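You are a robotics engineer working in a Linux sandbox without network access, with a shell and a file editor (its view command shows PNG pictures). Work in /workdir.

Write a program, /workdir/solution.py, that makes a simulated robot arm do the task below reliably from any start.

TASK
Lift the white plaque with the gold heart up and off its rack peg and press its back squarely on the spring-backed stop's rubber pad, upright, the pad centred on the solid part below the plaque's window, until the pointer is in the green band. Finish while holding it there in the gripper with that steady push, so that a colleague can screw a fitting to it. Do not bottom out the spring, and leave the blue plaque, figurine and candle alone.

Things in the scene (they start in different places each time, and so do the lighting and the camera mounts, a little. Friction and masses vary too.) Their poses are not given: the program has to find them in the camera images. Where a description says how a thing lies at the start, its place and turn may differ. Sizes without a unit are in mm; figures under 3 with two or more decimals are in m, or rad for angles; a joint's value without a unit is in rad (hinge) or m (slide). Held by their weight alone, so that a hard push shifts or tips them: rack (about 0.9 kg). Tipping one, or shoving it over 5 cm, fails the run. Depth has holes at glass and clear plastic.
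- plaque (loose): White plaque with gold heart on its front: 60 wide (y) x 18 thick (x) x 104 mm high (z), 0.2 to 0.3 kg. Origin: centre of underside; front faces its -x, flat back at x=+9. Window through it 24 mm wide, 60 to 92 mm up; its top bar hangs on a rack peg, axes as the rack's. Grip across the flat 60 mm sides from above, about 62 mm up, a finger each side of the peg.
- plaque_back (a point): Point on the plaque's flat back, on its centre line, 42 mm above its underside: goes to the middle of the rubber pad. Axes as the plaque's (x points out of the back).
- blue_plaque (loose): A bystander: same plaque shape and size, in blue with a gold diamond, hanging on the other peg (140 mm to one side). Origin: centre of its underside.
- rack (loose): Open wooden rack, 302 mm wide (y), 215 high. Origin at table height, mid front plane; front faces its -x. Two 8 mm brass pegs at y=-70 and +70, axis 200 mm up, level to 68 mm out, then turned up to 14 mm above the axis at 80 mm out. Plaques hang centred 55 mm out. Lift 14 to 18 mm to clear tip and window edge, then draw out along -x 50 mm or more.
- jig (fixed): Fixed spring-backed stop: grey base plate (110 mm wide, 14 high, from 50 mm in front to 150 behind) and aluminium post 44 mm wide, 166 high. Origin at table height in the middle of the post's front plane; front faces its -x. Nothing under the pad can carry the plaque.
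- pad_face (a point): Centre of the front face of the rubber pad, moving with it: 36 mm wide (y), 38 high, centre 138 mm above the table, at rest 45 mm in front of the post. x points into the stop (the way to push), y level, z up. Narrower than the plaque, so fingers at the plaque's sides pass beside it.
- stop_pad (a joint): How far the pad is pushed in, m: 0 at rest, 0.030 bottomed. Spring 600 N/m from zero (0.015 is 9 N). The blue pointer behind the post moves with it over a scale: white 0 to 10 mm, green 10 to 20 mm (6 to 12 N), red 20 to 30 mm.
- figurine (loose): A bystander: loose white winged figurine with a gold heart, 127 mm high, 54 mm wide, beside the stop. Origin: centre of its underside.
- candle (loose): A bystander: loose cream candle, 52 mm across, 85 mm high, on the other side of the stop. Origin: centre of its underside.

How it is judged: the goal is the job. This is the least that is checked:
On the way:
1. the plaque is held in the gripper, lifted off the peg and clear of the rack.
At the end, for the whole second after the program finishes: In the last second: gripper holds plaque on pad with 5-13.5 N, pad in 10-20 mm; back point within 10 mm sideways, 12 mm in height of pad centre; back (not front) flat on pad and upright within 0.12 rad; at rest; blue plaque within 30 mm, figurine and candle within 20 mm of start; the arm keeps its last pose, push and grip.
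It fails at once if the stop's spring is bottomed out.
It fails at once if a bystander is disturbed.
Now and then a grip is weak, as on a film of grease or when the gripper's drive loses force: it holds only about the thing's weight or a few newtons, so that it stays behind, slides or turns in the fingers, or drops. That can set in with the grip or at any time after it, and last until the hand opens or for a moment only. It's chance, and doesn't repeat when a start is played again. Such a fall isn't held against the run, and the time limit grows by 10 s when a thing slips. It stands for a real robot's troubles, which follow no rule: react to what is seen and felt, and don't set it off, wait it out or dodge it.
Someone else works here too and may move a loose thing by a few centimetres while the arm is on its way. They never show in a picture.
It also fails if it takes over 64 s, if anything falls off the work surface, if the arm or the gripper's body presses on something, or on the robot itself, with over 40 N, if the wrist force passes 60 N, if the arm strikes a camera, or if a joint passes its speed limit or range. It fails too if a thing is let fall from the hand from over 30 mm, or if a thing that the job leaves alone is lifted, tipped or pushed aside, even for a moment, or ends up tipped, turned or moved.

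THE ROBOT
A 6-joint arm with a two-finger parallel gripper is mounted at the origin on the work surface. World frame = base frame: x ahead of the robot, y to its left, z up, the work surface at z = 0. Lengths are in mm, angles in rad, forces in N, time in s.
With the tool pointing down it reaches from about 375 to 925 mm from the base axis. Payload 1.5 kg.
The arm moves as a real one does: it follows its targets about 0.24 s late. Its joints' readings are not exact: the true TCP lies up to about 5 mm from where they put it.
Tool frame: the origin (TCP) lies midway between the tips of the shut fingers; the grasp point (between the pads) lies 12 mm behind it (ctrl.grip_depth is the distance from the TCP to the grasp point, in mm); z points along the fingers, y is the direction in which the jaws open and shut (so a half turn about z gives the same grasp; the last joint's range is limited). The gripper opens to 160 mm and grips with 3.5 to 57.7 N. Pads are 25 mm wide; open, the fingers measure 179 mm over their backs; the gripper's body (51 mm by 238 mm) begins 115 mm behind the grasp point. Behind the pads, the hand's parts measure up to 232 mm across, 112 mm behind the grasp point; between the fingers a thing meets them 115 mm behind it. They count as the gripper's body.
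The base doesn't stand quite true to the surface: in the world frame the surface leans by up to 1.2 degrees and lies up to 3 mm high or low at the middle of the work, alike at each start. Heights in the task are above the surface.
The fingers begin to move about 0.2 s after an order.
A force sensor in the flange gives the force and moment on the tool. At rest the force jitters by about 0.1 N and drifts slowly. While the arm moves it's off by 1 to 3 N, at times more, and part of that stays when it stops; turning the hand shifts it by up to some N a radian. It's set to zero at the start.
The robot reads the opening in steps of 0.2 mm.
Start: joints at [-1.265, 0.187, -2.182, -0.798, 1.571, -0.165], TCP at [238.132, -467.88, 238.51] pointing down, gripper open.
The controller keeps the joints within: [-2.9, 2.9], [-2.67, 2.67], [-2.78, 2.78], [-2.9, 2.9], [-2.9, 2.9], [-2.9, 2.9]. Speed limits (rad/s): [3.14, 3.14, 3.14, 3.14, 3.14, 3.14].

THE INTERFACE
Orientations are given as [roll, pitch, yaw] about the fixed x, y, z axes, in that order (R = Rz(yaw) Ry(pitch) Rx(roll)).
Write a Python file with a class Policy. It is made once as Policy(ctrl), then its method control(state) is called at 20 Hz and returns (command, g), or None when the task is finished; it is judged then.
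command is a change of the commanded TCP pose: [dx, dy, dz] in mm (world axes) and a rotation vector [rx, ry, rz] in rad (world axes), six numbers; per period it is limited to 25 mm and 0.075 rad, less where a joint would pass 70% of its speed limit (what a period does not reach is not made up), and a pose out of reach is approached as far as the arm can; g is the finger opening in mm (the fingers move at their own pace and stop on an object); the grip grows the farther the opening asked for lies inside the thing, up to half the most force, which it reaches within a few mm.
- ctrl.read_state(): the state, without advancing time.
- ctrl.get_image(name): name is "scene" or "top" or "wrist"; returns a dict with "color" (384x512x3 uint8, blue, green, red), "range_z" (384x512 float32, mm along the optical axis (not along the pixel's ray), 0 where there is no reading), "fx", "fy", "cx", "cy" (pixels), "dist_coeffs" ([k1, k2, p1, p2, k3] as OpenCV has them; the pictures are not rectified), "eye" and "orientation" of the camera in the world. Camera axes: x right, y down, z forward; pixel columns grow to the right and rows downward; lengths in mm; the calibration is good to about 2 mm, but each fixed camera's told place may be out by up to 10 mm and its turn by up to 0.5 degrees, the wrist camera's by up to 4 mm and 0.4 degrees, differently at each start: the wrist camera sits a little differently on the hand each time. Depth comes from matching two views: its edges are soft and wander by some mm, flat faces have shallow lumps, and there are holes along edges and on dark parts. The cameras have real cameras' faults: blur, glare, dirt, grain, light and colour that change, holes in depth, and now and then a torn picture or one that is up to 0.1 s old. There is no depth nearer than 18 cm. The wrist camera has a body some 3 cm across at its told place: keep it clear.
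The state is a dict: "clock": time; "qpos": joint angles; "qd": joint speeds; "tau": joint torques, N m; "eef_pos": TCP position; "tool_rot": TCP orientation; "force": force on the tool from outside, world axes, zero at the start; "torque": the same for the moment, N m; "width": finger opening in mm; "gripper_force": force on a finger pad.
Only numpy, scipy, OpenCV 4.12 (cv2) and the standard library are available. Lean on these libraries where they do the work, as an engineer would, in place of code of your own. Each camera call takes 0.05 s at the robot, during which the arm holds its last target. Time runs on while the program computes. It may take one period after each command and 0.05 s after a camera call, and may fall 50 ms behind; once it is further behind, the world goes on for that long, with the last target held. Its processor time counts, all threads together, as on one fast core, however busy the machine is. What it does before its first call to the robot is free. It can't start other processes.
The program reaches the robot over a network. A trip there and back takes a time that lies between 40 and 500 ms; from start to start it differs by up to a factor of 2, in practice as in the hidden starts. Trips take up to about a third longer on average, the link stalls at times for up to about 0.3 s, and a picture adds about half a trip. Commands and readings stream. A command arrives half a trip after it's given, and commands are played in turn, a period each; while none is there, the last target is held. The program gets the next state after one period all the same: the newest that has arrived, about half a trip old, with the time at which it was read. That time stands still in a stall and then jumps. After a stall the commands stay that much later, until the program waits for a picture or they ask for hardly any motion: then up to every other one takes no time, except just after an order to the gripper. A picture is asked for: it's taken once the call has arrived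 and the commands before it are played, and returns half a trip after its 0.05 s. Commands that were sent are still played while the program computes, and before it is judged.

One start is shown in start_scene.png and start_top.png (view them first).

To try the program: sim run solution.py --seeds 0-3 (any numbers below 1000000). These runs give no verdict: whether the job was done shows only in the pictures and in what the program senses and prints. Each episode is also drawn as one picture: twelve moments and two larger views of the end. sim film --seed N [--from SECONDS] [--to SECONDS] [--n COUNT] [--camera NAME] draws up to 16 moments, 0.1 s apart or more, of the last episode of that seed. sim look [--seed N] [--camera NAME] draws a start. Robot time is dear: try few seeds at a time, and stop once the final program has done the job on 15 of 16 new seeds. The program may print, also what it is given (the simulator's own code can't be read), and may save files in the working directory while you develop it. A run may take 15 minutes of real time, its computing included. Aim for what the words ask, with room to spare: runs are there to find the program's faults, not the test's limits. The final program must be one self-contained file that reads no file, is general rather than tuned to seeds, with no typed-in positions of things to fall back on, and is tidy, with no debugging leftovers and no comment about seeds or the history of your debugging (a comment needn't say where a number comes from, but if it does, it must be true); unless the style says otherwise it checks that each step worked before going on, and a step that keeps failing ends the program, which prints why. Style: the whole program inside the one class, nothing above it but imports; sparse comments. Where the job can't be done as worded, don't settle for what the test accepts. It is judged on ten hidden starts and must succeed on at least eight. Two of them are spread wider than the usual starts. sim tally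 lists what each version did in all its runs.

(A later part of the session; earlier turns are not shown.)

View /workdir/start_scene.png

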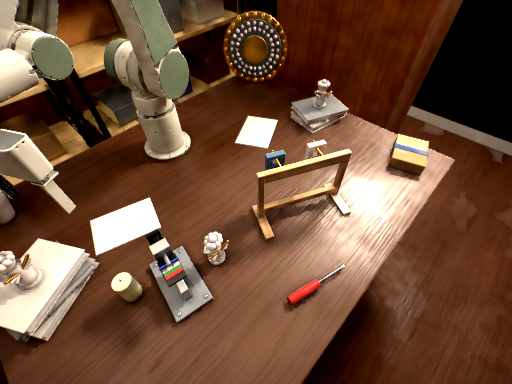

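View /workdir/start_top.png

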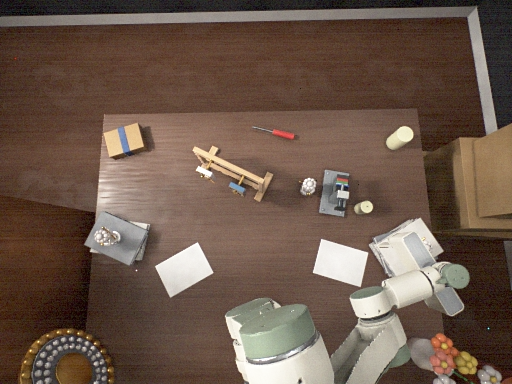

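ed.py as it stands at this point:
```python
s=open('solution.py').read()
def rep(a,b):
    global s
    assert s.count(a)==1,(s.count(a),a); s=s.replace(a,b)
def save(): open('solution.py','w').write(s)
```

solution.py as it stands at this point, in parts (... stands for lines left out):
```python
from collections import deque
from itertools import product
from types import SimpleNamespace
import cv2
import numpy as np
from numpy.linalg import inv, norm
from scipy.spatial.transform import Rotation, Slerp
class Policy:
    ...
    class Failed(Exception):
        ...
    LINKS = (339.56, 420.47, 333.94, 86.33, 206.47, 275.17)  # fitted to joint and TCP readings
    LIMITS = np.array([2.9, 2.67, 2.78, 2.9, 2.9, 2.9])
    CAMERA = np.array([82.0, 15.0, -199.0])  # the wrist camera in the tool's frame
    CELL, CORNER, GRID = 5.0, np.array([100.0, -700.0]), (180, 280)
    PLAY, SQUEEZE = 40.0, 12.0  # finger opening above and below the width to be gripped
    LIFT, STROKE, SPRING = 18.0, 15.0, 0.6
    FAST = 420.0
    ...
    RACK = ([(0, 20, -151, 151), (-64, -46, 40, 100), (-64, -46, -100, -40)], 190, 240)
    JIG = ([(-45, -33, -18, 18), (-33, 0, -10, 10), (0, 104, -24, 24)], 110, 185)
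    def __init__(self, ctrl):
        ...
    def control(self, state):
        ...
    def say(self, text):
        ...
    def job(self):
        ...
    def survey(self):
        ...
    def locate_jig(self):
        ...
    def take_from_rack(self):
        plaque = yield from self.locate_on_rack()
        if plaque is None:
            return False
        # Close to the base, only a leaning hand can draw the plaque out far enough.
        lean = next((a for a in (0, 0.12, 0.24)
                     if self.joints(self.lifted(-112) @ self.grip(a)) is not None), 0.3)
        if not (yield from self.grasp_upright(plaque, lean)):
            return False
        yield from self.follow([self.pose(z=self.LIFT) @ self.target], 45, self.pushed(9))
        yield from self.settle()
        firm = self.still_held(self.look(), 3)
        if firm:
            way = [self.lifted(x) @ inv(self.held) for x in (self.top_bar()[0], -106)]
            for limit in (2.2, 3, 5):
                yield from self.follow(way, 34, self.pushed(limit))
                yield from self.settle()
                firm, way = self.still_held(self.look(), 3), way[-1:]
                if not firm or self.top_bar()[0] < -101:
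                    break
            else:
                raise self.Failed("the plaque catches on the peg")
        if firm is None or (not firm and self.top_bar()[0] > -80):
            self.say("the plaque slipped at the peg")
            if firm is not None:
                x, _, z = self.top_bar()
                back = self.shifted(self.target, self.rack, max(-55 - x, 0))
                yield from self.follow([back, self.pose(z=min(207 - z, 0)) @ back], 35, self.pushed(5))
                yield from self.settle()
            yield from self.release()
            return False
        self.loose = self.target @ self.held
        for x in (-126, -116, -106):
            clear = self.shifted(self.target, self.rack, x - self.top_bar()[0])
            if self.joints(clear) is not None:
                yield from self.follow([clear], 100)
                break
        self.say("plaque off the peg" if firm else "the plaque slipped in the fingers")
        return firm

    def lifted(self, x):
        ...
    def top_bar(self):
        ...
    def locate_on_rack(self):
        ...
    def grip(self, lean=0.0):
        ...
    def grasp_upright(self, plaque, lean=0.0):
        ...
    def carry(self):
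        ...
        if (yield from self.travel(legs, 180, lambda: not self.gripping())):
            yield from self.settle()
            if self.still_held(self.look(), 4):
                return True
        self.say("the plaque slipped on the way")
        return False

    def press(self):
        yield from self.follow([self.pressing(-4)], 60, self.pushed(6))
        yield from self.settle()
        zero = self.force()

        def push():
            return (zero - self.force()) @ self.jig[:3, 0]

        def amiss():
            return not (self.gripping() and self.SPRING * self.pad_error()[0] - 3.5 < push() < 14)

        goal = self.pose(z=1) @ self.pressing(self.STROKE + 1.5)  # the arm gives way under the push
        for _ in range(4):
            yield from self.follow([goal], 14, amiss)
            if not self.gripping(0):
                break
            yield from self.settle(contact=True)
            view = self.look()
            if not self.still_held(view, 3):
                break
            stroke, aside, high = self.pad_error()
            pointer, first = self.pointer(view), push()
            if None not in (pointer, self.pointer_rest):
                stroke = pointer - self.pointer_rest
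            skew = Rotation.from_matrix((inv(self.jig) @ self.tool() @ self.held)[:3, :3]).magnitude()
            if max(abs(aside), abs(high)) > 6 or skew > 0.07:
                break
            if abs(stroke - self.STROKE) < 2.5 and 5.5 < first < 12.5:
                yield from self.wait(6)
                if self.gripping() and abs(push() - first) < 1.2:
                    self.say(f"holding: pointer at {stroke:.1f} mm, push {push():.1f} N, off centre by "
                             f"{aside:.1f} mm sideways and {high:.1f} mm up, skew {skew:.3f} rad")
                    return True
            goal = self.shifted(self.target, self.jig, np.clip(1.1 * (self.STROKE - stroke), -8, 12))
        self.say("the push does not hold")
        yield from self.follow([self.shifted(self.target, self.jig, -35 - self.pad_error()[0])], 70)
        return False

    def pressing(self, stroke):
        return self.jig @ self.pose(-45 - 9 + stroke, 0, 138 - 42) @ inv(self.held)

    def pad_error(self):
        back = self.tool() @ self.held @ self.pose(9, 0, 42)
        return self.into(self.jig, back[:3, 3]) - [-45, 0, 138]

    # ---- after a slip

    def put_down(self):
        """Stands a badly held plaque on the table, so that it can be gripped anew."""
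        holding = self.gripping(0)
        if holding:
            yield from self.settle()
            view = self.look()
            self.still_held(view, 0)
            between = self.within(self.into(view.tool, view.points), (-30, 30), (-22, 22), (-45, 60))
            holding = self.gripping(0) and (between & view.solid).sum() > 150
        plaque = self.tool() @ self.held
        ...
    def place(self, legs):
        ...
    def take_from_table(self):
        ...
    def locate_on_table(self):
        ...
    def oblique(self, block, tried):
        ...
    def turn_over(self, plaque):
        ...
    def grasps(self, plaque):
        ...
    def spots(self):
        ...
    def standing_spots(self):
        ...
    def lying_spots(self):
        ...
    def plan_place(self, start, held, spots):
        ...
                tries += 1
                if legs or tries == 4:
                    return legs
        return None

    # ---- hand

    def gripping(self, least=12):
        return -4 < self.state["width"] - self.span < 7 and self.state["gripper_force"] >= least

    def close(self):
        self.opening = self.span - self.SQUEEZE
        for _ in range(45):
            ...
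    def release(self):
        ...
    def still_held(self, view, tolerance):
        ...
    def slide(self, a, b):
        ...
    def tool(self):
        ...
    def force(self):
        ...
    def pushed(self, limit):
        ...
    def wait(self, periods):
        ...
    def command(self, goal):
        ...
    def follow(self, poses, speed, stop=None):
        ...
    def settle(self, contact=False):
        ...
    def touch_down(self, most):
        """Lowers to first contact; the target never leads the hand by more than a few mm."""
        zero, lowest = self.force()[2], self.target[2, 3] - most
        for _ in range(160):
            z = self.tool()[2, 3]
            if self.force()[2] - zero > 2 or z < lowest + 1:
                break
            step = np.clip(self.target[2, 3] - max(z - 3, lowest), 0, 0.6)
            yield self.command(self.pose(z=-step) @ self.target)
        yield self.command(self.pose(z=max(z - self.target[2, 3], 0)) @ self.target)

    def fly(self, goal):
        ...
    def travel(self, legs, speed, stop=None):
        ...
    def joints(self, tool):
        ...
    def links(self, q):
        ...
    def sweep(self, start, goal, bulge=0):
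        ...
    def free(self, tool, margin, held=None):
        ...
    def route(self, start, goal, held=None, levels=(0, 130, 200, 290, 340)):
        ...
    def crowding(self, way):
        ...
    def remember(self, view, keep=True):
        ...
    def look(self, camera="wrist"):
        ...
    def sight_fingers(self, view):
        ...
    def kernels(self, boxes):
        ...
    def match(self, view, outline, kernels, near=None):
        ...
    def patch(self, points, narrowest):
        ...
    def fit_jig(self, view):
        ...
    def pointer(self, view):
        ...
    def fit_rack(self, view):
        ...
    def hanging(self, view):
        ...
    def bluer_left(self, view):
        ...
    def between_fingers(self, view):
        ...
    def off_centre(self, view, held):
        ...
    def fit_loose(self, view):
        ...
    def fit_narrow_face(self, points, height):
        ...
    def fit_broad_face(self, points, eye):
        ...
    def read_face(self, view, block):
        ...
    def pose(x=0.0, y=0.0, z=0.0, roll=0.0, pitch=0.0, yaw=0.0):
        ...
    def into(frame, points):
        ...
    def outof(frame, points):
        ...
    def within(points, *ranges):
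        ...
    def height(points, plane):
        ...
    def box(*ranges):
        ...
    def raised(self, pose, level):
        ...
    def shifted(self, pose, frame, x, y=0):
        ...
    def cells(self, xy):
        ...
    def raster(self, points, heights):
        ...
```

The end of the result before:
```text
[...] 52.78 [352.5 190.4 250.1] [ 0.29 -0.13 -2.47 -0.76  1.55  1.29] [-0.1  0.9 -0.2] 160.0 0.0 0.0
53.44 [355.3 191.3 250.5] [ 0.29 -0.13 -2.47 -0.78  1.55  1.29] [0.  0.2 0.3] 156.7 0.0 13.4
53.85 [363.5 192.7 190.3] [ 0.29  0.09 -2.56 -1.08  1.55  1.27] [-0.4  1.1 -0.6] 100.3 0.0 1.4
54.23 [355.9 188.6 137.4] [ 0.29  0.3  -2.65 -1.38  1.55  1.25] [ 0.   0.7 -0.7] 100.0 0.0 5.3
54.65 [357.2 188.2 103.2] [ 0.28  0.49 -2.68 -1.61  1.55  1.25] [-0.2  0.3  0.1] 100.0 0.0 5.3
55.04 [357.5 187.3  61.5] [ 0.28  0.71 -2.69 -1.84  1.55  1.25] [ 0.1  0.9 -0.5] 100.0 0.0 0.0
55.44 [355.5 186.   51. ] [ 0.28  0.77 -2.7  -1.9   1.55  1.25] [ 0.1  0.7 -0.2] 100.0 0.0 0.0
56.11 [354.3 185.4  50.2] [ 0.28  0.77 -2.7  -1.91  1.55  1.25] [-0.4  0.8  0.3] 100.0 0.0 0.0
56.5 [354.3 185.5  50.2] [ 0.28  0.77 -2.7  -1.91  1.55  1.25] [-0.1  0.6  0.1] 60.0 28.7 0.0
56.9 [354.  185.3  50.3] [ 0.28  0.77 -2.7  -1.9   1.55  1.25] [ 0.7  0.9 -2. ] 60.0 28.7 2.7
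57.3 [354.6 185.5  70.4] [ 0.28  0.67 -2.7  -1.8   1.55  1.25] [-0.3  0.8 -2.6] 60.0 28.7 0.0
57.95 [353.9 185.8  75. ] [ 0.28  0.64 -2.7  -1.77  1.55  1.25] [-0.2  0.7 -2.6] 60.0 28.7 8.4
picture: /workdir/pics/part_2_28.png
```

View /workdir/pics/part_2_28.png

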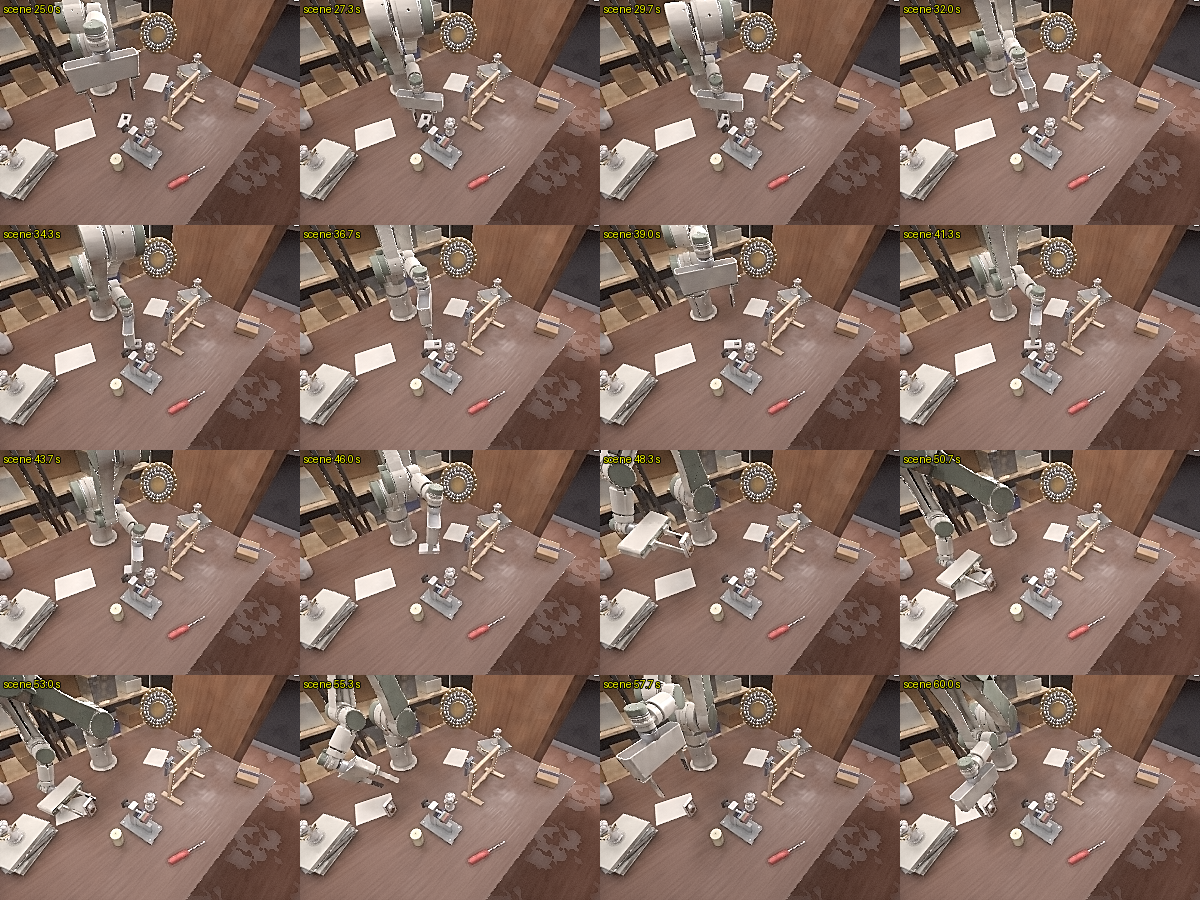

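```bash
cd /workdir; python3 - <<'E'
import ed
from ed import rep
def between(a,b,new):
    i=ed.s.index(a); j=ed.s.index(b,i); ed.s=ed.s[:i]+new+ed.s[j:]
rep("def gripping(self, least=12):","def gripping(self, least=20):")
rep("yield from self.follow(way, 34, self.pushed(limit))","snagged = self.pushed(limit)\n                yield from self.follow(way, 34, lambda: snagged() or not self.gripping())")
rep("max(z - 3, lowest)","max(z - 2.6, lowest)")
between("    def press(self)","    def pressing",'''    def press(self):
        yield from self.follow([self.pressing(-4)], 60, self.pushed(6))
        yield from self.settle()
        for slack in (2.5, 4):
            if (yield from self.push_in(slack)):
                return True
            self.say("the push does not hold")
            yield from self.follow([self.shifted(self.target, self.jig, -6 - self.pad_error()[0])], 70)
            if not self.gripping():
                break
            yield from self.settle()
            if not self.still_held(self.look(), 3):
                break
        yield from self.follow([self.shifted(self.target, self.jig, -30)], 100)
        return False

    def push_in(self, slack):
        """Pushes while the force keeps up with the spring, then checks pointer, force and pose."""
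        zero, held = self.force(), self.held

        def push():
            return (zero - self.force()) @ self.jig[:3, 0]

        def amiss():
            return not (self.gripping() and self.SPRING * self.pad_error()[0] - slack < push() < 14)

        goal = self.pose(z=1) @ self.pressing(self.STROKE + 1.5)  # the arm gives way under the push
        for _ in range(3):
            if not (yield from self.follow([goal], 14, amiss)):
                return False
            yield from self.settle(contact=True)
            view = self.look()
            if not self.still_held(view, 3):
                self.held = held
                return False
            stroke, aside, high = self.pad_error()
            pointer, first = self.pointer(view), push()
            if None not in (pointer, self.pointer_rest):
                stroke = pointer - self.pointer_rest
            skew = Rotation.from_matrix((inv(self.jig) @ self.tool() @ self.held)[:3, :3]).magnitude()
            if max(abs(aside), abs(high)) > 6 or skew > 0.07:
                return False
            if abs(stroke - self.STROKE) < 2.5 and 5.5 < first < 12.5:
                yield from self.wait(6)
                if self.gripping() and abs(push() - first) < 1.2:
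                    self.say(f"holding: pointer at {stroke:.1f} mm, push {push():.1f} N, off centre by "
                             f"{aside:.1f} mm sideways and {high:.1f} mm up, skew {skew:.3f} rad")
                    return True
            goal = self.shifted(self.target, self.jig, np.clip(1.1 * (self.STROKE - stroke), -5, 5))
        return False

''')
ed.save()
E
sed -n '345,$p' solution.py; python3 -m pyflakes solution.py 2>&1 | head; awk 'length>115' solution.py
```

```text
            tried.append(viewpoints.pop(0))
            yield from self.fly(tried[-1])
            view = self.look()
            found = self.fit_loose(view)
            block = block if found is None else found
            if block is None:
                continue
            own = self.within(self.into(block, view.points), (-18, 18), (-38, 38), (-8, 112))
            self.remember(view, ~own)
            if not self.doubt and block[2, 2] > 0.98 and block[:3, 0] @ self.loose[:3, 0] > 0.8:
                return block
            plaque = self.read_face(view, block)
            if plaque is not None:
                return plaque
            viewpoints = self.oblique(block, tried) + viewpoints
        raise self.Failed("the plaque was not found on the table")

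    def oblique(self, block, tried):
        """A new viewpoint onto a large face of a plaque that stands on an end or an edge."""
        centre = self.outof(block, np.array([0, 0, 52.0]))
        bearing = np.arctan2(centre[1], centre[0])
        outer = np.sign(block[:2, 0] @ centre[:2])
        for distance, turn, lean in product((230, 320), (0, 1.5, -1.5), (0.6, -0.6, 0.4, -0.4)):
            tool = self.pose(*centre, roll=np.pi, yaw=bearing + turn)
            tilt = Rotation.from_rotvec(outer * lean * np.cross([0, 0, 1], block[:3, 0]))
            tool[:3, :3] = tilt.as_matrix() @ tool[:3, :3]
            tool = tool @ self.pose(z=-distance)
            eye = self.outof(tool, self.CAMERA)
            sight = np.linspace(centre, eye, 40)[3:]
            if (abs(block[:3, 0] @ (eye - centre)) > 0.35 * norm(eye - centre)
                    and (self.widened[3][self.cells(sight[:, :2])] < sight[:, 2]).all()
                    and min(norm((tool - old)[:3, 3]) for old in tried) > 30
                    and self.free(tool, 4) and self.route(self.target, tool)):
                return [tool]
        return []

    def turn_over(self, plaque):
        """Stands a fallen plaque up, or else lays it where it can be stood up from."""
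        self.say("picking the plaque up from the table")
        grasps = list(self.grasps(plaque))
        for spots in (self.standing_spots, self.lying_spots):
            spots = spots()
            for tool, low in grasps:
                held = inv(tool) @ plaque
                plan = self.plan_place(self.pose(z=60) @ tool, held, spots)
                legs = plan and self.route(self.target, tool @ self.pose(z=-60))
                if not legs:
                    continue
                yield from self.travel(legs, self.FAST)
                yield from self.follow([self.pose(z=4 * low) @ tool], 100, self.pushed(8))
                yield from self.settle()
                if low:
                    yield from self.touch_down(6)
                    yield from self.follow([self.pose(z=1.5) @ self.target], 30)
                if (yield from self.close()):
                    self.held = inv(self.target) @ plaque
                    yield from self.follow([self.pose(z=60) @ tool], 150)
                    yield from self.place(plan)
                else:
                    yield from self.release()
                return
        raise self.Failed("the fallen plaque cannot be reached")

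    def grasps(self, plaque):
        """Free grasps that lean away from the plaque's top end, and whether they reach the table."""
        middle = plaque @ self.pose(z=58, yaw=0 if self.span == 60 else np.pi / 2)
        upper = 1 if middle[2, 0] > 0 else -1
        tips = np.array(list(product((-12.5, 12.5), (-self.opening / 2, self.opening / 2), (0,))))
        for lean, flip in product((0.8, 1.0, 1.2, 0.55, 1.4, 1.6, 0.3, 0, 1.9, 2.3, -2.3), (0, np.pi)):
            tool = (middle @ self.pose(pitch=upper * lean)
                    @ self.pose(z=-self.ctrl.grip_depth, roll=np.pi, yaw=flip))
            gap = self.height(self.outof(tool, tips), self.floor).min()
            tool[2, 3] += max(0, 2 - gap)
            if self.free(tool, 1) and self.free(tool @ self.pose(z=-30), 1):
                yield tool, gap < 6

    def spots(self):
        """Clear places on the table: frames facing away from the robot, and how cramped they are."""
        room = cv2.distanceTransform(np.uint8(self.ground < 9), cv2.DIST_L2, 5) * self.CELL
        for radius, bearing in product(range(400, 661, 40), np.arange(-0.8, 0.81, 0.1)):
            xy = radius * np.array([np.cos(bearing), np.sin(bearing)])
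            if room[self.cells(xy)] > 70:
                yield self.pose(*xy, self.floor @ [*xy, 1], yaw=bearing), max(0, 130 - room[self.cells(xy)])

    def standing_spots(self):
        return [(spot @ self.pose(yaw=turn), cramped + 40 * abs(turn))
                for spot, cramped in self.spots() for turn in np.arange(-2.5, 2.51, 0.5)]

    def lying_spots(self):
        """The plaque on a face or a long edge, its top end pointing away from the robot."""
        rests = [self.pose(z=30 if n % 2 else 9, yaw=turn) @ self.pose(pitch=np.pi / 2)
                 @ self.pose(z=-52, yaw=n * np.pi / 2) for n in range(4) for turn in (-1, 0, 1)]
        return [(spot @ rest, 3 * cramped) for spot, cramped in self.spots() for rest in rests]

    def plan_place(self, start, held, spots):
        """The way to just above the nearest spot that the hand can reach and leave."""
        if not spots:
            return None
        tools = np.array([spot for spot, _ in spots]) @ inv(held)
        turns = Rotation.from_matrix(tools[:, :3, :3] @ start[:3, :3].T).magnitude()
        costs = norm(tools[:, :2, 3] - start[:2, 3], axis=1) + 100 * turns + [c for _, c in spots]
        tries = 0
        for i in [i for i in np.argsort(costs) if tools[i, 2, 2] < -0.1]:
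            tool, spot = tools[i], spots[i][0]
            if (self.free(tool, 3) and self.free(tool @ self.pose(z=-55), 3)
                    and (spot[2, 2] < 0.9 or self.free(spot @ self.grip(), 3))):
                legs = self.route(start, self.pose(z=8) @ tool, held)
                tries += 1
                if legs or tries == 4:
                    return legs
        return None

    # ---- hand

    def gripping(self, least=20):
        return -4 < self.state["width"] - self.span < 7 and self.state["gripper_force"] >= least

    def close(self):
        self.opening = self.span - self.SQUEEZE
        for _ in range(45):
            yield np.zeros(6)
            widths = [s["width"] for s in self.history][-3:]
            if widths[-1] < self.span + 25 and np.ptp(widths) < 0.5:
                break
        if not self.gripping():
            self.say("no firm grip on the plaque")
        return self.gripping()

    def release(self):
        self.held, self.opening = None, self.span + self.PLAY
        for _ in range(30):
            yield np.zeros(6)
            if self.state["width"] > self.span + 20:
                break
        yield from self.follow([self.target @ self.pose(z=-55)], 200)

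    def still_held(self, view, tolerance):
        """Updates the plaque's pose in the hand and tells whether it stayed put (None: not seen)."""
        if not self.gripping(0):
            return None
        seen = self.between_fingers(view)
        if seen is None:
            seen = self.between_fingers(self.look())
        if seen is None:
            return None
        slid, self.held = self.slide(seen, self.held), seen
        return slid < tolerance and self.gripping()

    def slide(self, a, b):
        line = np.array([[9.0, 0, 20], [9.0, 0, 80]])
        return norm(self.outof(a, line) - self.outof(b, line), axis=1).max()

    # ---- motion

    def tool(self):
        return inv(self.table) @ self.pose(*self.state["eef_pos"], *self.state["tool_rot"])

    def force(self):
        return np.mean([s["force"] for s in self.history][-3:], axis=0) @ self.table[:3, :3]

    def pushed(self, limit):
        zero = self.force()
        return lambda: norm(self.force() - zero) > limit

    def wait(self, periods):
        for _ in range(periods):
            yield np.zeros(6)

    def command(self, goal):
        turn = Rotation.from_matrix(goal[:3, :3] @ self.target[:3, :3].T).as_rotvec()
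        step = np.array([goal[:3, 3] - self.target[:3, 3], turn])
        self.target = goal
        return (step @ self.table[:3, :3].T).ravel()

    def follow(self, poses, speed, stop=None):
        """Moves smoothly through the poses; False if `stop` cut the move short."""
        path = np.array([self.target, *poses])
        turns = Rotation.from_matrix(path[:, :3, :3])
        times = np.maximum(norm(np.diff(path[:, :3, 3], axis=0), axis=1) / speed,
                           (turns[1:] * turns[:-1].inv()).magnitude() / 1.3)
        joints = [self.joints(pose) for pose in path]
        if all(q is not None for q in joints):
            times = np.maximum(times, np.abs(np.diff(joints, axis=0)).max(axis=1) / 1.6)
        if times.sum() < 1e-3:
            return True
        knots = np.r_[0, np.cumsum(times + 1e-6)]
        ramp = int(np.clip(min(speed / 50, 4 + 10 * knots[-1]), 4, 8))
        pace = np.convolve(np.ones(int(20 * knots[-1]) + 1), np.ones(ramp)).cumsum()
        ticks = pace / pace[-1] * knots[-1]
        for tick, turn in zip(ticks, Slerp(knots, turns)(ticks).as_matrix()):
            goal = np.eye(4)
            goal[:3, :3] = turn
            goal[:3, 3] = [np.interp(tick, knots, path[:, i, 3]) for i in range(3)]
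            yield self.command(goal)
            if stop and stop():
                return False
        return True

    def settle(self, contact=False):
        """Waits for rest. A free arm that rests off its target shows where the target really is."""
        begun = self.state["clock"]
        for _ in range(60):
            yield np.zeros(6)
            places = np.array([s["eef_pos"] for s in self.history])
            error = norm((self.tool() - self.target)[:3, 3])
            if error < 1.2 and norm(places[-1] - places[-2]) < 0.4 and not contact:
                return
            if self.state["clock"] > begun + 1 and norm(np.ptp(places, axis=0)) < 0.25:
                break
        if error > 4 and not contact:
            self.target = self.tool()

    def touch_down(self, most):
        """Lowers to first contact; the target never leads the hand by more than a few mm."""
        zero, lowest = self.force()[2], self.target[2, 3] - most
        for _ in range(160):
            z = self.tool()[2, 3]
            if self.force()[2] - zero > 2 or z < lowest + 1:
                break
            step = np.clip(self.target[2, 3] - max(z - 2.6, lowest), 0, 0.6)
            yield self.command(self.pose(z=-step) @ self.target)
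        yield self.command(self.pose(z=max(z - self.target[2, 3], 0)) @ self.target)

    def fly(self, goal):
        """Takes the empty hand to a viewpoint, above everything on the table."""
        legs = [[self.raised(self.target, min(260, goal[2, 3]))]]
        legs.append(self.sweep(legs[0][0], goal) or [goal])
        if max(self.target[2, 2], goal[2, 2]) > -0.95:
            legs = self.route(self.target, goal) or legs
        yield from self.travel(legs, self.FAST)
        yield from self.settle()

    def travel(self, legs, speed, stop=None):
        for leg in legs:
            if not (yield from self.follow(leg, speed, stop)):
                return False
        return True

    # ---- planning

    def joints(self, tool):
        """Inverse kinematics on the arm's starting branch; None if out of reach."""
        d1, a2, a3, d4, d5, d6 = self.LINKS
        tool = self.table @ tool
        x, y, z = tool[:3, 3] - d6 * tool[:3, 2]
        if np.hypot(x, y) < 2 * d4:
            return None
        q1 = np.arctan2(y, x) - np.arcsin(d4 / np.hypot(x, y))
        m = self.pose(yaw=-q1) @ tool
        q5, lean = np.arccos(np.clip(-m[1, 2], -1, 1)), np.arctan2(-m[2, 2], m[0, 2])
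        lean = (lean + np.pi / 2) % (2 * np.pi) - np.pi / 2
        q6 = np.arctan2(-m[1, 1], m[1, 0]) - np.pi / 2
        q6 = (q6 + np.pi) % (2 * np.pi) - np.pi
        u = np.sqrt(x * x + y * y - d4 * d4) - d5 * np.sin(lean)
        v = z - d1 - d5 * np.cos(lean)
        elbow = (u * u + v * v - a2 * a2 - a3 * a3) / (2 * a2 * a3)
        if abs(elbow) > 0.95 or not 0.35 < q5 < 2.8:
            return None
        q3 = -np.arccos(elbow)
        q2 = np.arctan2(u, v) + np.arctan2(a3 * np.sin(q3), a2 + a3 * elbow)
        q = np.array([q1, q2, q3, lean - q2 + q3, q5, q6])
        return q if (np.abs(q) < self.LIMITS - 0.015).all() else None

    def links(self, q):
        """Forward kinematics: the frames of joints 4 and 5 and of the tool."""
        d1, a2, a3, d4, d5, d6 = self.LINKS
        fourth = (inv(self.table) @ self.pose(z=d1, pitch=q[1], yaw=q[0])
                  @ self.pose(z=a2, pitch=-q[2]) @ self.pose(y=d4, z=a3, pitch=q[3]))
        fifth = fourth @ self.pose(z=d5, pitch=np.pi / 2, yaw=q[4] - np.pi / 2)
        return fourth, fifth, fifth @ self.pose(z=d6, yaw=q[5] + np.pi)

    def sweep(self, start, goal, bulge=0):
        """Tool poses along a straight line in joint space, bowed outwards by `bulge`."""
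        a, b = self.joints(start), self.joints(goal)
        if a is None or b is None:
            return None
        poses = []
        for t in np.linspace(0, 1, 3 + int(np.abs(b - a).max() / 0.06))[1:]:
            pose = self.links(a + t * (b - a))[2]
            pose[:2, 3] *= 1 + bulge * np.sin(np.pi * t) / norm(pose[:2, 3])
            poses.append(pose)
        return poses

    def free(self, tool, margin, held=None):
        """Whether the pose is in reach and clear of the height map widened by `margin` cells."""
        q = self.joints(tool)
        if q is None:
            return False
        fourth, fifth, _ = self.links(q)
        wrist = np.linspace(fourth[:3, 3], fifth[:3, 3], 5)
        if wrist[:, 2].min() < 90 or (norm(wrist[0, :2]) < 190 and wrist[0, 2] < 400):
            return False
        gap = max(self.opening, self.span + self.PLAY) if held is None else self.span
        finger = self.finger_points + [0, gap / 2, 0]
        parts = [finger, finger * [1, -1, 1], self.body_points]
        if held is not None:
            parts.append(self.outof(held, self.plaque_points))
        points = self.outof(tool, np.vstack(parts))
        under = self.widened[margin][self.cells(points[:, :2])]
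        return (norm(points[:, :2], axis=1).min() > 150
                and points[:, 2].min() > -15 and points[2 * len(finger):, 2].min() > 0
                and not ((under > 9) & (points[:, 2] < under + 4 * margin)).any()
                and (wrist[:, 2] > self.widened[12][self.cells(wrist[:, :2])] + 70).all())

    def route(self, start, goal, held=None, levels=(0, 130, 200, 290, 340)):
        """Up, across and down: the lowest free way, bowed away from things where it can be."""
        for level in levels:
            a, b = self.raised(start, level), self.raised(goal, level)
            ways = [self.sweep(a, b, bulge) for bulge in (0, -35, 35, -70)]
< truncated lines 310-356 >
... 8, 4):
                flat = near[np.abs(self.height(near, view.plane)) < band]
                view.plane = np.linalg.lstsq(np.c_[flat[:, :2], np.ones(len(flat))], flat[:, 2], rcond=None)[0]
            height = self.height(view.points, view.plane)
            above = height > (5 if view.wrist else 15)
            view.points, view.colour, view.solid = view.points[above], view.colour[above], view.solid[above]
            view.height = height[above]
            return view
        raise self.Failed(f"no usable picture from the {camera} camera")

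    def sight_fingers(self, view):
        """The wrist camera's mounting error, from where it sees the open fingers."""
        points = self.into(view.tool, view.points)
        half = self.state["width"] / 2
        points = points[self.within(points, (-25, 25), (-half - 20, half + 20), (-29, 20))]
        inner = [points[(sign * points[:, 1] > 25) & self.within(points, (-5, 5), (-99, 99), (-29, -7)), 1]
                 for sign in (-1, 1)]
        if min(map(len, inner)) < 20:
            return None
        y = np.mean([np.median(face) for face in inner])
        edge = points[np.abs(np.abs(points[:, 1] - y) - half - 3.5) < 2.5]
        front = edge[(edge[:, 0] > 3) & (edge[:, 2] < -7), 0]
        if len(front) < 20:
            return None
        x, eye = np.median(front), self.into(view.tool, view.eye)
        slope = np.percentile((edge[:, 0] - eye[0]) / (edge[:, 2] - eye[2]), 98)
        z = eye[2] + (x - eye[0]) / slope  # where the sight line over the tips meets their front
        return np.clip([x - 12, y, z + 5], -7, 7)

    def kernels(self, boxes):
        grid = np.indices((73, 73)).reshape(2, -1).T * self.CELL - 36 * self.CELL
        result = []
        for yaw in self.yaws:
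            local = grid @ self.pose(yaw=yaw)[:2, :2]
            body, rim, around = (np.any([self.within(local, (a - m, b + m), (c - m, d + m))
                                         for a, b, c, d in boxes], axis=0) for m in (0, 6, 30))
            result.append(((body - 0.5 * (around & ~rim)) / body.sum()).reshape(73, 73))
        return np.float32(result)

    def match(self, view, outline, kernels, near=None):
        """Rough pose of an outline in the height picture, anywhere or close to `near`."""
        _, low, high = outline
        heights = self.raster(view.points, view.height)
        mask = np.float32((heights > low) & (heights < high))
        places = np.indices(self.GRID).transpose(1, 2, 0) * self.CELL + self.CORNER + self.CELL / 2
        if near is None:
            allowed, turns = np.abs(norm(places, axis=2) - 630) < 310, np.zeros(len(kernels))
        else:
            allowed = norm(places - near[:2, 3], axis=2) < 75
            turns = np.abs(self.yaws - np.arctan2(near[1, 0], near[0, 0]))
        best, pose = 0.33, None
        for yaw, kernel in zip(self.yaws[turns < 0.36], kernels[turns < 0.36]):
            score = cv2.filter2D(mask, -1, kernel, borderType=cv2.BORDER_CONSTANT) * allowed
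            if score.max() > best:
                best, pose = score.max(), self.pose(*places.reshape(-1, 2)[score.argmax()], yaw=yaw)
        return pose

    def patch(self, points, narrowest):
        """The largest flat patch among the points: a frame with y along its length, and its size."""
        if len(points) < 40:
            return None
        cells = ((points[:, :2] - points[:, :2].min(axis=0)) / 2).astype(int) + 8
        mask = np.zeros(cells.max(axis=0) + 9, np.uint8)
        mask[tuple(cells.T)] = 1
        mask = cv2.morphologyEx(mask, cv2.MORPH_CLOSE, np.ones((3, 3), np.uint8))
        mask = cv2.morphologyEx(mask, cv2.MORPH_OPEN, np.ones((narrowest // 2 | 1,) * 2, np.uint8))
        count, labels, stats, _ = cv2.connectedComponentsWithStats(mask)
        if count < 2:
            return None
        points = points[labels[tuple(cells.T)] == 1 + stats[1:, cv2.CC_STAT_AREA].argmax()]
        along = np.linalg.eigh(np.cov(points[:, :2].T))[1][:, 1]
        frame = self.pose(z=np.median(points[:, 2]), yaw=np.arctan(-along[0] / (along[1] or 1e-9)))
        low, high = np.percentile(self.into(frame, points)[:, :2], [1, 99], axis=0)
        return SimpleNamespace(pose=frame @ self.pose(*(low + high) / 2), size=high - low)

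    def fit_jig(self, view):
        jig = self.match(view, self.JIG, self.jig_kernels, self.jig)
        for _ in range(0 if jig is None else 2):
            points = self.into(jig, view.points)
            post = self.patch(points[self.within(points, (-25, 55), (-45, 45))
                                     & (np.abs(view.height - 166) < 4)], 14)
            if post is None or norm(post.size - [30, 44]) > 10:
                return None
            centre = post.pose[:3, 3]
            scale = self.patch(points[self.within(points - centre, (46, 100), (-45, 45), (-44, -34))], 14)
            if scale is None or abs(scale.size.max() - 48) > 8:
                return None
            dx, dy = scale.pose[:2, 3] - centre[:2]
            jig = jig @ self.pose(*centre, yaw=np.arctan2(dy, dx)) @ self.pose(-15, 0, -166)
        return jig

    def pointer(self, view):
        points = self.into(self.jig, view.points)
        bar = points[self.within(points, (42, 100), (-21, 21), (137, 150)) & (np.abs(points[:, 1]) > 10)]
        return float(np.median(bar[:, 0])) if len(bar) > 15 else None

    def fit_rack(self, view):
        rack = self.match(view, self.RACK, self.rack_kernels, self.rack)
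        for _ in range(0 if rack is None else 2):
            points = self.into(rack, view.points)
            rail = points[self.within(points, (-14, 40), (-145, 145)) & (np.abs(view.height - 215) < 4)]
            if len(rail) < 500:
                return None
            slope, middle = np.polyfit(rail[:, 1], rail[:, 0], 1)
            rack = rack @ self.pose(middle - 10, 0, np.median(rail[:, 2]) - 215, yaw=-np.arctan(slope))
            points = self.into(rack, view.points)
            pegs = points[self.within(points, (-64, -8), (-95, 95), (201, 207)), 1]
            pegs = pegs[np.abs(pegs) > 45]
            if len(pegs) < 30:
                return None
            rack = rack @ self.pose(y=np.median(pegs - 70 * np.sign(pegs)))
        return rack

    def hanging(self, view):
        points = self.into(self.rack, view.points[view.solid])
        points = points[self.within(points, (-95, -4), (self.side - 55, self.side + 55), (206, 228))]
        top = self.patch(points, 10)
        if top is None or norm(top.size - [18, 58]) > 9:
            return None
        points = self.into(top.pose, points)
        middle = points[self.within(points, (-5, 5), (-24, 24))]
        slope, level = np.polyfit(middle[:, 1], middle[:, 2], 1)
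        return self.rack @ top.pose @ self.pose(z=level, roll=np.arctan(slope)) @ self.pose(z=-104)

    def bluer_left(self, view):
        """How much bluer the plaque on the peg at +y is than the other one."""
        points, tints = self.into(self.rack, view.points), []
        for y in (-70, 70):
            near = self.within(points, (-70, -38), (y - 35, y + 35), (150, 235))
            if near.sum() < 10:
                return 0
            blue, _, red = view.colour[near].T.astype(float)
            tints.append(np.percentile((blue - red) / (blue + red + 1), 70))
        return tints[1] - tints[0]

    def between_fingers(self, view):
        """The plaque in the tool's frame, from the plane of its back and its window's sill."""
        frame = self.pose(roll=np.pi)
        points = self.into(view.tool @ frame, view.points)
        points = points[self.within(points, (-45, 45), (-27, 27), (-105, 45))]
        strips = points[np.abs(points[:, 1]) > 15]
        best, back = 200, None
        for pitch in np.arange(-0.6, 0.61, 0.02):
            counts, edges = np.histogram(strips @ [np.cos(pitch), 0, -np.sin(pitch)], 100, (-50, 50))
            counts = counts[1:] + counts[:-1]
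            if counts.max() > best:
                best, back = counts.max(), self.pose(pitch=pitch) @ self.pose(edges[counts.argmax() + 1])
        if back is None:
            return None
        face = self.into(back, strips)
        face = face[np.abs(face[:, 0]) < 1.5]
        slope, offset = np.polyfit(face[:, 2], face[:, 0], 1)
        back = back @ self.pose(offset, pitch=np.arctan(slope))
        ledges = self.into(back, points)
        ledges = ledges[self.within(ledges, (-14, -2))]
        aside = np.abs(ledges[:, 1])
        bottoms = np.r_[ledges[(aside > 4.5) & (aside < 10), 2] - 60, ledges[aside > 15, 2] - 104]
        votes = [np.sum(np.abs(bottoms - z) < 2) for z in range(-110, -20)]
        if max(votes) < 25:
            return None
        bottom = np.median(bottoms[np.abs(bottoms - (np.argmax(votes) - 110)) < 2.5])
        return frame @ back @ self.pose(-9, 0, bottom)

    def off_centre(self, view, held):
        points = self.into(view.tool @ held, view.points)
        back = points[self.within(points, (6, 12), (-46, 46), (0, 104)), 1]
        return abs(np.percentile(back, [2, 98]).mean())

    def fit_loose(self, view):
        """A block of the plaque's size on the table; which face and end is which is left open."""
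        new = view.solid & (view.height > 8) & (view.height < 135)
        jig, rack = self.into(self.jig, view.points), self.into(self.rack, view.points)
        new &= ~self.within(jig, (-54, 154), (-59, 59), (-9, 18))
        new &= ~self.within(jig, (-3, 154), (-30, 30)) & ~self.within(jig, (-48, 0), (-21, 21), (118, 170))
        new &= ~self.within(rack, (-4, 24), (-155, 155)) & ~self.within(rack, (-70, -40), (-105, 105), (110, 220))
        points, height = view.points[new], view.height[new]
        mask = cv2.dilate(np.uint8(self.raster(points, height) > 0), np.ones((2, 2), np.uint8))
        labels = cv2.connectedComponents(mask)[1][self.cells(points[:, :2])]
        groups = [labels == n for n in np.flatnonzero(np.bincount(labels) > 250) if n]
        for group in sorted(groups, key=lambda g: norm(points[g, :2].mean(axis=0) - self.loose[:2, 3])):
            block = self.fit_narrow_face(points[group], height[group])
            if block is None:
                block = self.fit_broad_face(points[group], view.eye)
            if block is not None and self.height(self.outof(block, self.plaque_points), view.plane).min() < 20:
                return block
        return None

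    def fit_narrow_face(self, points, height):
        level = np.percentile(height, 95)
        top = self.patch(points[np.abs(height - level) < 4], 10)
        if top is None:
            return None
        frame = top.pose @ self.pose(yaw=np.pi * (top.pose[:2, 0] @ self.loose[:2, 0] < 0))
        if norm(top.size - [18, 58]) < 8 and 98 < level < 124:
            return frame @ self.pose(z=-104)
        if norm(top.size - [18, 101]) < 9 and 54 < level < 80:
            return frame @ self.pose(z=-30, roll=np.pi / 2) @ self.pose(z=-52)
        return None

    def fit_broad_face(self, points, eye):
        rng, sample = np.random.default_rng(0), points[::1 + len(points) // 1000]
        a, b, c = sample[rng.integers(len(sample), size=(3, 150))]
        normals = np.cross(b - a, c - a)
        normals /= norm(normals, axis=1, keepdims=True) + 1e-9
        inliers = (np.abs(sample @ normals.T - np.sum(a * normals, axis=1)) < 2) & normals.any(axis=1)
        face = sample[inliers[:, inliers.sum(axis=0).argmax()]]
        normal = np.linalg.eigh(np.cov(face.T))[1][:, 0]
        normal *= np.sign(normal @ (eye - face.mean(axis=0)))
        frame = self.pose(*face.mean(axis=0))
        frame[:3, :3] = Rotation.align_vectors([normal], [[0, 0, 1]])[0].as_matrix()
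        local = self.into(frame, points)
        found = self.patch(local[(local[:, 2] > -3.5) & (local[:, 2] < 7)], 6)
        if found is None or norm(found.size - [58, 101]) > 11:
            return None
        return frame @ found.pose @ self.pose(z=-9, pitch=np.pi / 2, yaw=np.pi / 2) @ self.pose(z=-52)

    def read_face(self, view, block):
        """The plaque's pose: its window marks the top end and its raised gold heart the front."""
        centre = block @ self.pose(z=52)
        sight = self.into(centre, view.eye)
        if abs(sight[0]) < 0.3 * norm(sight):
            return None
        centre = centre @ self.pose(yaw=np.pi * (sight[0] < 0))
        points = self.into(centre, view.points)
        face = self.within(points, (5, 17), (-27, 27), (-48, 48))
        x, y, z = points[face].T
        counts = [np.sum((np.abs(y) < 8) & (np.abs(z - end) < 11)) for end in (-24, 24)]
        top = -1 if counts[0] < counts[1] else 1
        heart = (np.abs(y) < 7) & (np.abs(top * z + 21) < 7)
        plain = (np.abs(np.abs(y) - 18) < 3) & (np.abs(top * z - 24) < 14)
        if min(counts) > 0.5 * max(counts) or min(heart.sum(), plain.sum()) < 12:
            return None
        blue, _, red = view.colour[face].T.astype(float)
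        gold, relief = (np.median(v[heart]) - np.median(v[plain]) for v in ((red - blue) / (red + blue + 1), x))
        front = gold / 0.1 + relief / 1.5 > 1
        return centre @ self.pose(roll=np.pi * (top < 0)) @ self.pose(z=-52, yaw=np.pi * front)

    # ---- geometry

    @staticmethod
    def pose(x=0.0, y=0.0, z=0.0, roll=0.0, pitch=0.0, yaw=0.0):
        (cr, cp, cy), (sr, sp, sy) = np.cos([roll, pitch, yaw]), np.sin([roll, pitch, yaw])
        return np.array([[cy * cp, cy * sp * sr - sy * cr, cy * sp * cr + sy * sr, x],
                         [sy * cp, sy * sp * sr + cy * cr, sy * sp * cr - cy * sr, y],
                         [-sp, cp * sr, cp * cr, z], [0, 0, 0, 1]])

    @staticmethod
    def into(frame, points):
        return (points - frame[:3, 3]) @ frame[:3, :3]

    @staticmethod
    def outof(frame, points):
        return points @ frame[:3, :3].T + frame[:3, 3]

    @staticmethod
    def within(points, *ranges):
        return np.all([(points[:, i] >= a) & (points[:, i] <= b) for i, (a, b) in enumerate(ranges)], axis=0)

    @staticmethod
    def height(points, plane):
        return points[:, 2] - points[:, :2] @ plane[:2] - plane[2]

    @staticmethod
    def box(*ranges):
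        return np.array(list(product(*(np.linspace(a, b, 2 + int((b - a) / 22)) for a, b in ranges))))

    def raised(self, pose, level):
        return self.pose(z=max(0, level - pose[2, 3])) @ pose

    def shifted(self, pose, frame, x, y=0):
        return self.pose(*frame[:3, :2] @ [x, y]) @ pose

    def cells(self, xy):
        return tuple(np.clip(((xy - self.CORNER) // self.CELL).astype(int), 0, np.array(self.GRID) - 1).T)

    def raster(self, points, heights):
        grid = np.zeros(self.GRID, np.float32)
        np.maximum.at(grid, self.cells(points[:, :2]), np.float32(heights))
        grid[[0, -1]] = grid[:, [0, -1]] = 0
        # Soft depth edges leave thin, low trails on the table.
        broad = cv2.morphologyEx(np.uint8(grid > 0), cv2.MORPH_OPEN, np.ones((3, 3), np.uint8))
        return grid * ((broad > 0) | (grid > 45))
```

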